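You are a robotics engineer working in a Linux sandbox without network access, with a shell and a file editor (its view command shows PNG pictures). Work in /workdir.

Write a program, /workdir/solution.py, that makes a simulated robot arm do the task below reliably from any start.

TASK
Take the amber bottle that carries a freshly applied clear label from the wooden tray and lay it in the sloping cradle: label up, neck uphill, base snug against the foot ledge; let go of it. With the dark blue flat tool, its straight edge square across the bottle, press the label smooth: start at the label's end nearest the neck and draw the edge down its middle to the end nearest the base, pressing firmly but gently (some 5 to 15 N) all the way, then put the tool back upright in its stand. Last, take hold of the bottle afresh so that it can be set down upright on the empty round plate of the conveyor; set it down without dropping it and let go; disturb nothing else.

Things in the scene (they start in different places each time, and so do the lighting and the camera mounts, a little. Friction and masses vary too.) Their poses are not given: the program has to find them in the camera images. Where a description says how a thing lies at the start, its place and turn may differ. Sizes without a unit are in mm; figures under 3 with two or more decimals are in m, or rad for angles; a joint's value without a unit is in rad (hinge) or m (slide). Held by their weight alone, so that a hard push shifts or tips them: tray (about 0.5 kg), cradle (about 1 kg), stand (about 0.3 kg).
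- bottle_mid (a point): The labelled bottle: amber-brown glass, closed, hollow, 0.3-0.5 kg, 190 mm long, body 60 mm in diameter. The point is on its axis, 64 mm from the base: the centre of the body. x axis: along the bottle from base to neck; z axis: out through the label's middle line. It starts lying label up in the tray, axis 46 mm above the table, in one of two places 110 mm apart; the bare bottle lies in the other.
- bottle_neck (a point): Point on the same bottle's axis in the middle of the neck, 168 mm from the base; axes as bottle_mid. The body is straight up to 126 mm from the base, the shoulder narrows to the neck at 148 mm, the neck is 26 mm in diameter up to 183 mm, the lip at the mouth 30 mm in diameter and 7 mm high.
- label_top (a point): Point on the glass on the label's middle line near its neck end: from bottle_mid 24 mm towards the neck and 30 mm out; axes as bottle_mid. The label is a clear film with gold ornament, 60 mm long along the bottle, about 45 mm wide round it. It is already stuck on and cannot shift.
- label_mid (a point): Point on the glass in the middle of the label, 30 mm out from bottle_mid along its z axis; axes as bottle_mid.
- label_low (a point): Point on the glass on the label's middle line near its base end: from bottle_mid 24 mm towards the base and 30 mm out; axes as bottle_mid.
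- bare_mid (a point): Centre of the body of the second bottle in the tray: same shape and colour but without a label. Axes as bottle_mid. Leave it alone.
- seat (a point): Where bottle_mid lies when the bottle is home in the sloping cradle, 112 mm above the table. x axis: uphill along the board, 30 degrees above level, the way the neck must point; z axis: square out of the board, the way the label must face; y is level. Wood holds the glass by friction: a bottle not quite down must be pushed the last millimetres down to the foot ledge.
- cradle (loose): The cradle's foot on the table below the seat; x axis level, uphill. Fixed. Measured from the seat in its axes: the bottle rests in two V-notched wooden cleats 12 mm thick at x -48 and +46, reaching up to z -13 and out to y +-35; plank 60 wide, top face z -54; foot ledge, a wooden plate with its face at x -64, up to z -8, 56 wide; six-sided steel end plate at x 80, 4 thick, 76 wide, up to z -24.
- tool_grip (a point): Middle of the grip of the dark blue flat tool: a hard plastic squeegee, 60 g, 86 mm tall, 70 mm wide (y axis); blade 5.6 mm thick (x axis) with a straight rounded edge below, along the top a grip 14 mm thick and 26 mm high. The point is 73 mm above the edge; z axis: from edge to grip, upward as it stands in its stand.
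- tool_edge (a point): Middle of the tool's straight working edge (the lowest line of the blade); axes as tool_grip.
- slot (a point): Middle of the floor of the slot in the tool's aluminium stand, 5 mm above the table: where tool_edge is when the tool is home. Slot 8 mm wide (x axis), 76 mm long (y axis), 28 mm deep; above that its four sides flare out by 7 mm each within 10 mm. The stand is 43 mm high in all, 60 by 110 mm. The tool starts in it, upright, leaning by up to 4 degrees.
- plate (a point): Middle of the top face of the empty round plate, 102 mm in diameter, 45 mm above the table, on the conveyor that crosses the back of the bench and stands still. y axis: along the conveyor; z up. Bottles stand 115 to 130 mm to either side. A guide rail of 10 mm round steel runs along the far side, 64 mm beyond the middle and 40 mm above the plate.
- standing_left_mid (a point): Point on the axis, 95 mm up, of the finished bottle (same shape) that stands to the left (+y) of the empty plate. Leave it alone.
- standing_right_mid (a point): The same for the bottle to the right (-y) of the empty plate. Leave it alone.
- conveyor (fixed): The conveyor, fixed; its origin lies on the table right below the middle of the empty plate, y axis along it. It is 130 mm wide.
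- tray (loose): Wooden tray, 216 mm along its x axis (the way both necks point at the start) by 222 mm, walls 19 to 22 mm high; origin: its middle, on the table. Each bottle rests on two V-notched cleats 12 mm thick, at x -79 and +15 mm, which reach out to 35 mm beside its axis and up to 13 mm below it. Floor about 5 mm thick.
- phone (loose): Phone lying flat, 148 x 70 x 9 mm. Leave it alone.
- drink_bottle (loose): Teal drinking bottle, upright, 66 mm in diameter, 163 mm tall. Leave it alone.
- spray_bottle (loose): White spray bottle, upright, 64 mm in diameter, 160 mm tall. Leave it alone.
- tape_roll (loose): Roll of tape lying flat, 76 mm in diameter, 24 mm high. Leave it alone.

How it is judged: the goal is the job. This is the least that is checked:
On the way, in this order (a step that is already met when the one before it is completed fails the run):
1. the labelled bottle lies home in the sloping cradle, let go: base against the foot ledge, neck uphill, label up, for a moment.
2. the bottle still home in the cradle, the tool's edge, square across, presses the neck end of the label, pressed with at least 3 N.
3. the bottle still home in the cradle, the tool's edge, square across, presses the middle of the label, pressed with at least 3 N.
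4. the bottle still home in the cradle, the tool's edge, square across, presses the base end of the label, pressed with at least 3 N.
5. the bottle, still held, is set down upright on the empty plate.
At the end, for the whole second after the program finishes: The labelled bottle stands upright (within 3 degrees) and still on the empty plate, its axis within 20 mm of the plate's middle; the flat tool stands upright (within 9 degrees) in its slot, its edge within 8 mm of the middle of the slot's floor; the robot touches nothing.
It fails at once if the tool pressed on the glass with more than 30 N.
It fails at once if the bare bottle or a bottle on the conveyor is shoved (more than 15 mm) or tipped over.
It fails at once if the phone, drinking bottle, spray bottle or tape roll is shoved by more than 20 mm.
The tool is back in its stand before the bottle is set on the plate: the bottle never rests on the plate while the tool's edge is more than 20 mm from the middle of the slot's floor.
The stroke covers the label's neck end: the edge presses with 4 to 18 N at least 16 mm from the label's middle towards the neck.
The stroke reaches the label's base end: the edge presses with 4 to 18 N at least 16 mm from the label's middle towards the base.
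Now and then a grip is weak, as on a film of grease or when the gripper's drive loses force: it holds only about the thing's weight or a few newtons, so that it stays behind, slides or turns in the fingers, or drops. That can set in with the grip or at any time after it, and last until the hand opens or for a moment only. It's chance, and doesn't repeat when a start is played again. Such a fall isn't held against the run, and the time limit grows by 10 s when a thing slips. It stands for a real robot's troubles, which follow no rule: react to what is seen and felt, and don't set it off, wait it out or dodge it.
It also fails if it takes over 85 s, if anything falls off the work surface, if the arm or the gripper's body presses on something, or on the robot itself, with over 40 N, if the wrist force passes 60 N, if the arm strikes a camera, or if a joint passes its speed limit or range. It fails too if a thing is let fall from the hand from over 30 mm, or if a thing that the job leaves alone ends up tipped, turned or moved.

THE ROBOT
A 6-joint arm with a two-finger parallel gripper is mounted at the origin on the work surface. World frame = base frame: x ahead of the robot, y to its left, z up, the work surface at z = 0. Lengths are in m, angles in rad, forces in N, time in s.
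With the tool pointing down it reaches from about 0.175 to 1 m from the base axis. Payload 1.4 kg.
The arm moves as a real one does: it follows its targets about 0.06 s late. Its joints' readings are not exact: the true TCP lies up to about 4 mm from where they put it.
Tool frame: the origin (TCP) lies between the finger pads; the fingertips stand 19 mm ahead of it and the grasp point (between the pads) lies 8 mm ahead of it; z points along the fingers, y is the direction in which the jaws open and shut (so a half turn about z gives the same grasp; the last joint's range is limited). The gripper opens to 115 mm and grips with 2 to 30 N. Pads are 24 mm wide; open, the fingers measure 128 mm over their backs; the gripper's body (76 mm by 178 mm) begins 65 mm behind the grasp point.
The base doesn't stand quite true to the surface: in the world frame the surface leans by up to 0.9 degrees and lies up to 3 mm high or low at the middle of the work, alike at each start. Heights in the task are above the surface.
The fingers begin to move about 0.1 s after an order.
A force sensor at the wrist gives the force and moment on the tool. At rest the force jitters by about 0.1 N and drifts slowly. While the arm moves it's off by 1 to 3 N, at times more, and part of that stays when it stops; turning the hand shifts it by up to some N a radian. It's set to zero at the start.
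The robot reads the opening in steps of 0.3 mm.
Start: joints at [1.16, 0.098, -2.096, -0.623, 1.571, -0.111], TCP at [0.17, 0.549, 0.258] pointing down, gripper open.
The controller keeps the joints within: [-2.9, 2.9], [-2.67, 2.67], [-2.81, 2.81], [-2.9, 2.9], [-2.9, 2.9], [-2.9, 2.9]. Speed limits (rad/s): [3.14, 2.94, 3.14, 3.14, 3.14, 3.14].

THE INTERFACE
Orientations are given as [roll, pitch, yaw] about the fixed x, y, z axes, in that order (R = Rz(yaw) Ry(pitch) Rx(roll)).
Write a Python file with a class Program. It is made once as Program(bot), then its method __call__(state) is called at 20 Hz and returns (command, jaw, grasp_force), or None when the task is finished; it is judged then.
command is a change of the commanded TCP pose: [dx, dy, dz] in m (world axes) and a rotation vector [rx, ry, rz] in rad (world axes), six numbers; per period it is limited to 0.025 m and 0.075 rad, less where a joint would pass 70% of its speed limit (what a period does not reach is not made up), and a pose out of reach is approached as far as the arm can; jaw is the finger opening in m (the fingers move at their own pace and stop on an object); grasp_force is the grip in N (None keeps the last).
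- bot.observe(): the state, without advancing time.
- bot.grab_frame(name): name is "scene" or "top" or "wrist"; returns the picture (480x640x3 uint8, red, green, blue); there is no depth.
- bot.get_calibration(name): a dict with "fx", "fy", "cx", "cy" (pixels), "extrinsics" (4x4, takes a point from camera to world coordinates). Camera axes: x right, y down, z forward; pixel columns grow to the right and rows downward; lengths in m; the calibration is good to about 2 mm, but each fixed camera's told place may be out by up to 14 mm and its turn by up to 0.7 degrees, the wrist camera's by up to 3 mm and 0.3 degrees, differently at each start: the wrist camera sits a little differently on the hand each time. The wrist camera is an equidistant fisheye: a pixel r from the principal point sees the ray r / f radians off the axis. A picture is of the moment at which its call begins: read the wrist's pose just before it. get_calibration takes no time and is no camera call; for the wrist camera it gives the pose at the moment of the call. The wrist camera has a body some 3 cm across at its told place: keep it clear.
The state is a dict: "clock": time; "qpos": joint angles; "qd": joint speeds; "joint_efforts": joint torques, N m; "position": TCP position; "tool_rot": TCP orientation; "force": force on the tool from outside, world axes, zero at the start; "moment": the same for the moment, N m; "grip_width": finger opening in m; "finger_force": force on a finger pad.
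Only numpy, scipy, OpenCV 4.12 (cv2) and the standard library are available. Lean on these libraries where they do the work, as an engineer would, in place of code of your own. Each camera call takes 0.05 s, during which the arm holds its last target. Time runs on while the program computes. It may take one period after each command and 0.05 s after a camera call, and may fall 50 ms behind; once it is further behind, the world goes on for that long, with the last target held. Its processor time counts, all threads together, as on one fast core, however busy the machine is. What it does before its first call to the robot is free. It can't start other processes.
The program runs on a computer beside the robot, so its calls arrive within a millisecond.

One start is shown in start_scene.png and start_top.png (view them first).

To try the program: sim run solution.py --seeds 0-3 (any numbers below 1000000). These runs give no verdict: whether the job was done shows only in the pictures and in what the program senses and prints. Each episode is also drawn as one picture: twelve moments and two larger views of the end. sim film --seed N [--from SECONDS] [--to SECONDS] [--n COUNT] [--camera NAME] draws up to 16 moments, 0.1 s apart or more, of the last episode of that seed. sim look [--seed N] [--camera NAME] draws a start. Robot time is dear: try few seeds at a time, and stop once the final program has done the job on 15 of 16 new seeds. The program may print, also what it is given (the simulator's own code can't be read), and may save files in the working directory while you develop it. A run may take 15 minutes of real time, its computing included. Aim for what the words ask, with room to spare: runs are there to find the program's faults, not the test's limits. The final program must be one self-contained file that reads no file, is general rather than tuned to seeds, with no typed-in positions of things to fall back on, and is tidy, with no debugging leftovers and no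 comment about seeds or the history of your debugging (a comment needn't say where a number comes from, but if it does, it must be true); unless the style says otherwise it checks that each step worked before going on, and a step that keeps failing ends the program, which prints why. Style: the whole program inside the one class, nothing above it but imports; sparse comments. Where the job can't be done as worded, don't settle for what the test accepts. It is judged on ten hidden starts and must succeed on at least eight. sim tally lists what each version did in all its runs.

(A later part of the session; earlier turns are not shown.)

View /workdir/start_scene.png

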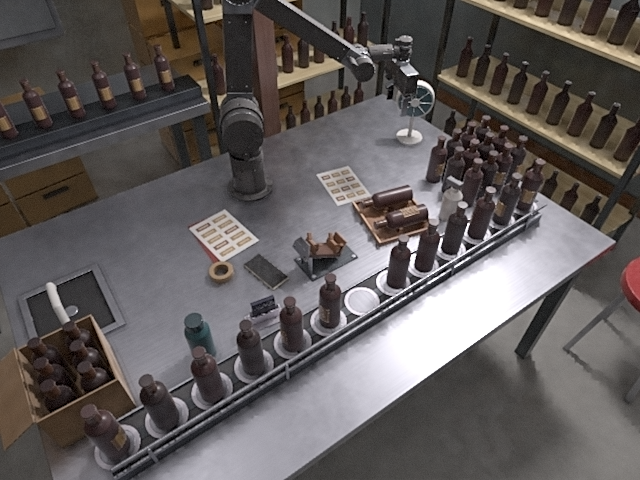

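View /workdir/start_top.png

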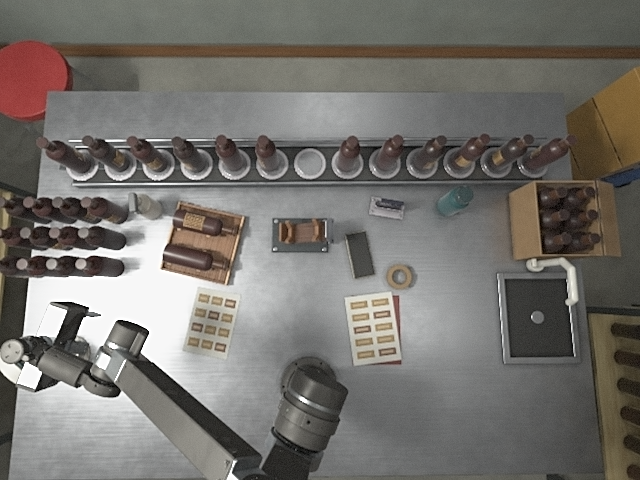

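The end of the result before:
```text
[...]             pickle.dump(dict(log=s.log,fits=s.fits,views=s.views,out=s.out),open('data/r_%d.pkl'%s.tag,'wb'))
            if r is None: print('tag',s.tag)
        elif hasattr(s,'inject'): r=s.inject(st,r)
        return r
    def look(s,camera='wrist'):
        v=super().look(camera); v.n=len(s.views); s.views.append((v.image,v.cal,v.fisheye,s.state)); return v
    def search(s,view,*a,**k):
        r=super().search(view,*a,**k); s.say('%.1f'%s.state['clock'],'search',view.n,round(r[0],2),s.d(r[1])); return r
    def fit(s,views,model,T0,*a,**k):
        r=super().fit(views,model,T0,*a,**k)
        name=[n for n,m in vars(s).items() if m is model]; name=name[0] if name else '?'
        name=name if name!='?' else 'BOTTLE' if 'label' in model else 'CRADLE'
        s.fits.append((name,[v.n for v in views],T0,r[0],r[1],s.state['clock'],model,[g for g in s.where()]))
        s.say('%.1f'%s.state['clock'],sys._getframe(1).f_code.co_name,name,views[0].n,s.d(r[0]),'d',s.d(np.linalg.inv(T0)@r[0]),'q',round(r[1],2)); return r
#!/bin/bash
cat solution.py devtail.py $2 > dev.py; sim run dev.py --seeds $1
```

```bash
cd /workdir && python3 show.py 3635 t 42 51 2 | cut -c1-200; cat audit.py; ls data | tail -8
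```

```text
42.00 [452.2 -13.2 246.6] [ 8.8 -2.3 -3.2] F [ 0.4  0.6 -4.2] M [  0.6 -18.3   1. ] w 59.3 ff 30.0 run:63 deliver:331 move:538
42.10 [460.4 -15.2 246.5] [ 8.8 -2.3 -2.2] F [ 0.8 -0.4 -4.1] M [ -0.8 -28.    0.2] w 59.3 ff 30.0 run:63 deliver:331 move:538
42.20 [468.6 -17.3 246.2] [ 8.9 -2.3 -1. ] F [ 0.5  0.2 -4.1] M [  0.4 -36.5  -0.1] w 59.3 ff 30.0 run:63 deliver:331 move:538
42.30 [476.9 -19.4 246.9] [ 8.9 -2.3 -0.8] F [ 1.   0.2 -4.5] M [ -0.3 -44.   -0.2] w 59.3 ff 30.0 run:63 deliver:331 move:538
42.40 [485.3 -21.6 248. ] [ 8.8 -2.3 -1. ] F [ 0.8 -0.2 -4.4] M [ -0.3 -51.7   0.5] w 59.3 ff 30.0 run:63 deliver:331 move:538
42.50 [493.6 -23.7 249. ] [ 8.7 -2.3 -1.1] F [ 0.9  0.  -4.4] M [ -0.9 -58.5  -0.3] w 59.3 ff 30.0 run:63 deliver:331 move:538
42.60 [501.9 -25.8 249.9] [ 8.6 -2.3 -1.1] F [ 1.1  0.2 -4.2] M [  0.5 -66.7  -0.9] w 59.3 ff 30.0 run:63 deliver:331 move:538
42.70 [510.3 -27.9 250.9] [ 8.6 -2.3 -1. ] F [ 0.8 -0.2 -4.6] M [ -1.  -73.6  -0.3] w 59.3 ff 30.0 run:63 deliver:331 move:538
42.80 [518.6 -30.  251.8] [ 8.5 -2.3 -1. ] F [ 0.2 -0.1 -4.8] M [ -0.3 -80.5  -0.5] w 59.3 ff 30.0 run:63 deliver:331 move:538
42.90 [526.9 -32.1 252.7] [ 8.4 -2.3 -1. ] F [ 0.2 -0.5 -5.2] M [ -1.4 -86.4   1.1] w 59.3 ff 30.0 run:63 deliver:331 move:538
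43.00 [535.3 -34.2 253.6] [ 8.4 -2.3 -1. ] F [ 0.1 -0.2 -4. ] M [ -0.8 -92.1  -1. ] w 59.3 ff 30.0 run:63 deliver:331 move:538
43.10 [543.6 -36.3 254.5] [ 8.6 -2.2 -1. ] F [-0. -1. -4.] M [ -1.9 -97.7  -0.4] w 59.3 ff 30.0 run:63 deliver:331 move:538
43.20 [552.1 -38.4 255.4] [11.  -2.  -1.1] F [ 0.2 -0.1 -4.7] M [  -1.7 -102.2    0.2] w 59.3 ff 30.0 run:63 deliver:331 move:538
43.30 [562.7 -40.3 256.1] [15.6 -1.6 -1.2] F [ 0.1  0.1 -5. ] M [  -2.  -104.3    0.3] w 59.3 ff 30.0 run:63 deliver:331 move:538
43.40 [577.4 -41.7 256.7] [20.4 -1.1 -1.3] F [-0.5 -0.9 -4.3] M [  -2.1 -108.7   -0.7] w 59.3 ff 30.0 run:63 deliver:331 move:538
43.50 [596.6 -42.9 257.1] [24.7 -0.6 -1.5] F [-0.1 -0.7 -4.1] M [  -2.2 -109.9   -1. ] w 59.3 ff 30.0 run:63 deliver:331 move:538
43.60 [620.  -43.6 257.4] [25.6 -0.1 -1.7] F [ 0.6  0.3 -4.2] M [  -2.6 -112.4   -1.1] w 59.3 ff 30.0 run:63 deliver:331 move:538
43.70 [645.2 -43.9 257.1] [20.8  0.2 -1.4] F [ 1.   0.7 -4.4] M [  -2.9 -117.2   -0.5] w 59.3 ff 30.0 run:63 deliver:331 move:538
43.80 [666.7 -44.  256.5] [13.7  0.3 -0.7] F [ 1.   0.4 -3.7] M [  -1.8 -119.4   -0.9] w 59.3 ff 30.0 run:63 deliver:331 move:538
43.90 [681.8 -43.9 255.9] [ 7.1  0.3 -0.1] F [ 0.7 -0.5 -3.9] M [  -0.9 -117.6   -1.6] w 59.3 ff 30.0 run:63 deliver:331 move:538
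44.00 [690.7 -43.9 255.5] [1.  0.3 0.2] F [ 0.9 -0.2 -4.1] M [  -0.6 -117.5   -0.7] w 59.3 ff 30.0 run:63 deliver:331 move:538
44.10 [693.4 -43.8 255.5] [-1.5  0.2  0.3] F [ 0.8 -0.4 -4.3] M [  -2.4 -119.2   -0.2] w 59.3 ff 30.0 deliver:331 move:540 settle:565
44.20 [692.1 -43.7 255.7] [-0.3  0.   0. ] F [ 0.1 -0.1 -4.7] M [  -1.7 -115.9   -1.4] w 59.3 ff 30.0 deliver:331 move:540 settle:565
44.30 [691.4 -43.5 256.4] [ 0.4 -0.1 -1. ] F [ 0.1 -0.1 -4. ] M [  -1.9 -114.1   -1. ] w 59.3 ff 30.0 run:63 deliver:333 move:538
44.45 [691.4 -43.5 256.8] [ 0.4 -0.1 -4.4] F [ 0.2 -0.1 -4.2] M [  -1.8 -115.7   -1.7] w 59.3 ff 30.0 run:63 deliver:333 move:538
44.55 [692.1 -43.6 255.8] [ -0.2  -0.  -10.4] F [-0.1 -0.1 -3.7] M [  -1.9 -107.7   -0.7] w 59.3 ff 30.0 run:63 deliver:333 move:538
44.65 [692.6 -43.7 249.4] [ -0.7   0.  -14.9] F [ 0.3 -0.  -2.8] M [  -2.7 -107.2    0. ] w 59.3 ff 30.0 run:63 deliver:333 move:538
44.75 [692.2 -43.6 237.2] [ -0.3  -0.  -16.9] F [ 0.2  0.2 -3.8] M [  -1.7 -111.    -1.1] w 59.3 ff 30.0 run:63 deliver:333 move:538
44.85 [691.8 -43.5 221.5] [  0.1  -0.1 -18.2] F [ 0.2 -0.3 -4.2] M [  -2.6 -112.    -1. ] w 59.3 ff 30.0 run:63 deliver:333 move:538
44.95 [691.6 -43.5 204. ] [  0.3  -0.1 -17.7] F [-0.2 -0.4 -4.8] M [  -1.6 -114.7   -0.5] w 59.3 ff 30.0 run:63 deliver:333 move:538
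45.05 [691.3 -43.5 186.3] [  0.6  -0.2 -14. ] F [-0.6 -0.3 -4.9] M [  -2.3 -118.8   -1.4] w 59.3 ff 30.0 run:63 deliver:333 move:538
45.15 [691.  -43.5 171.5] [ 0.9 -0.2 -9.3] F [-0.  -0.4 -4.5] M [  -2.  -121.    -0.5] w 59.3 ff 30.0 run:63 deliver:333 move:538
45.25 [691.3 -43.5 161.5] [ 0.6 -0.1 -6. ] F [ 0.  -0.4 -4.5] M [  -1.8 -120.2   -0.8] w 59.3 ff 30.0 run:63 deliver:333 move:538
45.35 [691.8 -43.5 155.5] [ 0.1 -0.1 -3.8] F [ 0.5 -0.3 -4.1] M [  -2.  -118.    -0.4] w 59.3 ff 30.0 run:63 deliver:333 move:538
45.45 [692.  -43.6 152.3] [-0.1 -0.1 -1.5] F [ 0.2  0.2 -4.5] M [  -2.6 -118.5   -1.3] w 59.3 ff 30.0 run:63 deliver:333 move:538
45.55 [692.  -43.6 151.4] [-0.1 -0.1 -0.7] F [ 0.2 -0.2 -4.2] M [  -2.  -115.9   -1.3] w 59.3 ff 30.0 deliver:333 move:540 settle:565
45.70 [692.1 -43.6 151.4] [-0.2 -0.1 -1.1] F [ 0.1 -0.2 -4.1] M [  -2.  -114.6   -0.4] w 59.3 ff 30.0 deliver:334 set_down:350 move:538
45.80 [692.2 -43.6 151.3] [-0.3 -0.  -2.5] F [ 0.1 -0.3 -3.9] M [  -1.1 -114.3   -1.1] w 59.3 ff 30.0 deliver:334 set_down:350 move:538
45.90 [692.4 -43.6 150.4] [-0.5 -0.  -4.3] F [-0.1 -0.3 -3.8] M [  -2.3 -111.8   -0.1] w 59.3 ff 30.0 deliver:334 set_down:350 move:538
46.00 [692.3 -43.6 147.6] [-0.4 -0.  -4.9] F [ 0.1  0.1 -3.7] M [  -1.5 -113.8   -1. ] w 59.3 ff 30.0 deliver:334 set_down:350 move:538
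46.10 [692.  -43.6 143.5] [-0.1 -0.1 -4.5] F [ 0.2  0.2 -3.9] M [  -0.4 -114.3   -0.4] w 59.3 ff 30.0 deliver:334 set_down:350 move:538
46.20 [691.8 -43.5 139.4] [ 0.1 -0.1 -3.5] F [ 0.4 -0.4 -4. ] M [  -2.5 -115.8   -0.8] w 59.3 ff 30.0 deliver:334 set_down:350 move:538
46.30 [691.7 -43.5 136. ] [ 0.1 -0.1 -2.2] F [ 0.3 -0.3 -4. ] M [  -0.4 -115.6   -1.4] w 59.3 ff 30.0 deliver:334 set_down:350 move:538
46.40 [691.8 -43.5 133.8] [ 0.1 -0.2 -1. ] F [ 0.3 -0.2 -4.1] M [  -3.1 -116.3   -1.3] w 59.3 ff 30.0 deliver:334 set_down:350 move:538
46.50 [691.8 -43.5 133. ] [ 0.  -0.2 -0.3] F [ 0.4 -0.1 -4. ] M [  -1.8 -115.6   -1.4] w 59.3 ff 30.0 deliver:334 set_down:350 move:538
46.60 [691.9 -43.5 133. ] [ 0.  -0.2 -0.3] F [ 0.3 -0.1 -4.1] M [  -1.7 -115.3   -1.1] w 59.3 ff 30.0 deliver:334 set_down:351 tare:572
46.70 [691.9 -43.5 133.1] [-0.  -0.2 -0.3] F [ 0.2 -0.2 -4. ] M [  -2.1 -115.1   -1.4] w 59.3 ff 30.0 deliver:334 set_down:351 tare:572
46.80 [691.9 -43.5 133. ] [-0.  -0.1 -1.3] F [-0.  -0.   0.1] M [  -2.1 -113.4   -1.5] w 59.3 ff 30.0 set_down:352 feel:587 comply:580
46.90 [692.2 -43.5 132.8] [-0.3 -0.1 -2.1] F [0.2 0.1 0.2] M [  -1.5 -114.    -0.7] w 59.3 ff 30.0 set_down:352 feel:587 comply:580
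47.00 [692.2 -43.5 131.8] [-0.3 -0.2 -2.1] F [0.2 0.2 0. ] M [  -0.4 -114.    -1.3] w 59.3 ff 30.0 set_down:352 feel:587 comply:580
47.10 [692.  -43.5 130.5] [-0.1 -0.2 -1.7] F [ 0.  -0.1 -0.4] M [  -1.3 -115.7   -0.8] w 59.3 ff 30.0 set_down:352 feel:587 comply:580
47.20 [691.9 -43.5 129.3] [-0.  -0.2 -1.5] F [ 0.  -0.1 -0. ] M [  -1.7 -114.6   -0.6] w 59.3 ff 30.0 set_down:352 feel:587 comply:580
47.30 [691.9 -43.5 128.2] [-0.1 -0.2 -1.5] F [ 0.  -0.1 -0.2] M [  -2.2 -114.6   -1. ] w 59.3 ff 30.0 set_down:352 feel:587 comply:580
47.40 [692.  -43.5 127.2] [-0.1 -0.2 -1.5] F [ 0.  -0.1  0. ] M [  -1.6 -115.4   -1.1] w 59.3 ff 30.0 set_down:352 feel:587 comply:580
47.50 [692.  -43.5 126.3] [-0.1 -0.2 -1.5] F [ 0.1 -0.2 -0.1] M [  -2.4 -115.3   -1.4] w 59.3 ff 30.0 set_down:352 feel:587 comply:580
47.60 [692.  -43.5 125.5] [-0.1 -0.1 -0.5] F [-0.2 -0.6  4.9] M [  3.6 -39.7   5.5] w 59.3 ff 30.0 set_down:352 feel:589 comply:580
47.70 [691.9 -43.5 125.5] [-0.1 -0.3 -0.3] F [-0.6 -0.8  6.3] M [  3.9 -15.8   8.7] w 59.3 ff 30.0 deliver:334 set_down:354 comply:580
47.80 [692.  -43.5 125.5] [-0.2 -0.3 -0.2] F [-0.7 -0.9  6.3] M [  3.9 -13.8  10.3] w 59.3 ff 30.0 deliver:334 set_down:354 comply:580
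47.90 [692.  -43.5 125.5] [-0.3 -0.4 -0.1] F [-0.7 -0.7  6.2] M [  4.5 -15.4   8. ] w 59.3 ff 30.0 deliver:334 set_down:354 comply:580
48.00 [691.9 -43.5 125.5] [-0.3 -0.5 -0.2] F [-0.1 -0.5  4.3] M [  2.6 -47.5   5.4] w 59.3 ff 30.0 deliver:334 set_down:354 comply:580
48.10 [691.7 -43.5 125.5] [-0.1 -0.5 -0.1] F [ 0.4 -0.5  4. ] M [  1.8 -58.9   3.8] w 59.3 ff 30.0 deliver:334 set_down:356 release:433
48.20 [691.7 -43.5 125.6] [-0.  -0.5 -0.2] F [ 0.1 -0.2  4.6] M [ -2.5 -47.    0.2] w 62.8 ff 0.0 deliver:334 set_down:356 release:433
48.30 [691.7 -43.5 125.7] [-0.1 -0.5 -0.3] F [ 0.1 -0.2  4.5] M [ -1.1 -46.5  -0.4] w 76.3 ff 0.0 deliver:334 set_down:356 release:433
48.40 [691.7 -43.6 125.9] [ 0.  -0.4 -0.4] F [0.  0.1 4.3] M [  0.8 -48.9  -3.9] w 87.8 ff 0.1 deliver:345 verify_standing:360 move:538
48.50 [691.7 -43.6 125.9] [ 1.1 -0.4  0.3] F [0.2 0.4 4.1] M [  4.2 -52.2  -8. ] w 89.9 ff 0.3 deliver:345 verify_standing:360 move:538
48.60 [692.2 -43.7 126.9] [ 3.  -0.3  1.1] F [-0.4  0.3  4.2] M [  1.9 -49.3  -6.5] w 89.9 ff 0.2 deliver:345 verify_standing:360 move:538
48.70 [694.7 -44.  129.4] [3.5 0.  3.7] F [-0.5  0.3  4.4] M [  0.9 -46.9  -6.1] w 89.9 ff 0.2 deliver:345 verify_standing:360 move:538
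48.80 [698.  -44.4 133.5] [3.4 0.4 9.4] F [-0.5  0.3  3.8] M [  2.7 -52.2  -6.9] w 89.9 ff 0.2 deliver:345 verify_standing:360 move:538
48.90 [701.  -44.6 142.2] [ 3.6  0.7 15.7] F [-0.6  0.3  3.6] M [  2.5 -52.5  -8. ] w 89.9 ff 0.2 deliver:345 verify_standing:360 move:538
49.00 [704.  -44.8 155.8] [ 2.9  0.9 21.3] F [0.1 0.8 4. ] M [ -1.7 -49.2  -0.5] w 89.9 ff 0.0 deliver:345 verify_standing:360 move:538
49.10 [706.7 -44.8 174.7] [ 1.4  0.9 25. ] F [ 0.2 -0.2  3.9] M [ -2.4 -50.1   0.1] w 89.9 ff 0.0 deliver:345 verify_standing:360 move:538
49.20 [708.2 -44.7 197.5] [ 0.4  0.9 23.1] F [ 0.1 -0.1  4.6] M [ -2.  -46.3  -0.5] w 89.9 ff 0.0 deliver:345 verify_standing:360 move:538
49.30 [709.2 -44.7 220.2] [-0.2  1.  16.4] F [0.2 1.  5.4] M [ -1.7 -44.5  -0. ] w 89.9 ff 0.0 deliver:345 verify_standing:360 move:538
49.40 [709.9 -44.7 237.7] [-0.7  1.   9.9] F [-0.4  0.   4.9] M [ -2.1 -42.5  -0.1] w 89.9 ff 0.0 deliver:345 verify_standing:360 move:538
49.50 [710.  -44.5 248.7] [-0.7  0.8  4.9] F [0.2 0.3 5.1] M [ -2.3 -43.5  -0.6] w 89.9 ff 0.0 deliver:345 verify_standing:360 move:538
49.60 [709.8 -44.1 254.1] [-0.4  0.5  1.1] F [-0.   0.1  4.6] M [ -2.5 -43.7  -0.1] w 89.9 ff 0.0 deliver:345 verify_standing:360 move:538
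49.70 [709.6 -43.8 255.2] [-0.1  0.2  0.1] F [-0.3 -0.   4.4] M [ -1.7 -46.4   0.5] w 89.9 ff 0.0 
from show import *
I=[]
for f in sorted(glob.glob('data/r_*.pkl'))[-int(sys.argv[1]):]:
    D=pickle.load(open(f,'rb')); t=f[-8:-4]; F=D['fits']
    def get(name,where,k=-1):
        c=[x for x in F if x[0]==name and where in x[7]]
        if not c: return None
        n=c[k][1]; return max([x for x in c if x[1]==n],key=lambda x:x[4]) if name=='STAND' else [x for x in c if x[1]==n][-1]
    rel=lambda A,B: desc(np.linalg.inv(A)@B)
    o=t
    c0,c1,b=get('CRADLE','inspect_cradle'),get('CRADLE','verify_home',0),get('BOTTLE','verify_home',0)
    if b and c1: o+=' home %s q%.2f cradle shift %s'%(rel(c1[3]@P.pose(pitch=-np.pi/6),b[3]),c1[4],rel(c0[3],c1[3])[[0,1,5]])
    b2=get('BOTTLE','deliver',0)
    S=[(l['edge']*1000,((l['force']-l['zero'])@l['axes'])[2]) for l in D['log'] if 'edge' in l and 'comply' in ' '.join(l['stack'])]
    S=[(e,f) for e,f in S if f>5]
    if S:
        fm=[f for e,f in S if e[0]<25]
        if fm: o+=' | stroke %.1f..%.1f z%.1f F %.1f-%.1f'%(S[0][0][0],S[-1][0][0],S[0][0][2],min(fm),max(f for e,f in S))
    s0,s1,tl=get('STAND','inspect_stand',0),get('STAND','inspect_stand'),get('TOOL','inspect_stand')
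    if s1: o+=' | stand %s q%.2f %.2f tool %s'%(rel(s0[3],s1[3])[[0,1,5]],s0[4],s1[4],rel(s1[3],tl[3])[:2])
    p,e=get('PLATE','inspect_plate'),get('BOTTLE','verify_standing')
    if e: o+=' | plate %s tilt %.1f q%.2f'%(rel(p[3],e[3])[:2],np.degrees(np.arccos(e[3][2,0])),e[4])
    o+=' minq %.2f'%min([max(y[4] for y in F if y[1]==x[1] and y[0]==x[0]) for x in F if 'check_bottle' in x[7]] or [0])
    print(o)
    for x in (b,get('BOTTLE','stroke'),s1,e):
        im=cv2.resize(D['views'][x[1][0]][0],(400,300),interpolation=cv2.INTER_AREA) if x else np.zeros((300,400,3),np.uint8)
        cv2.putText(im,t,(5,290),0,.6,(255,255,0),2); I.append(im)
mont(I,4)
r_1799214809051735629.pkl
r_1799214809109915506.pkl
r_1799214991468095070.pkl
r_1799214991515840331.pkl
r_1799214991518443635.pkl
r_1799214991529691872.pkl
r_1799215036286910535.pkl
r_1799215037711826599.pkl
```

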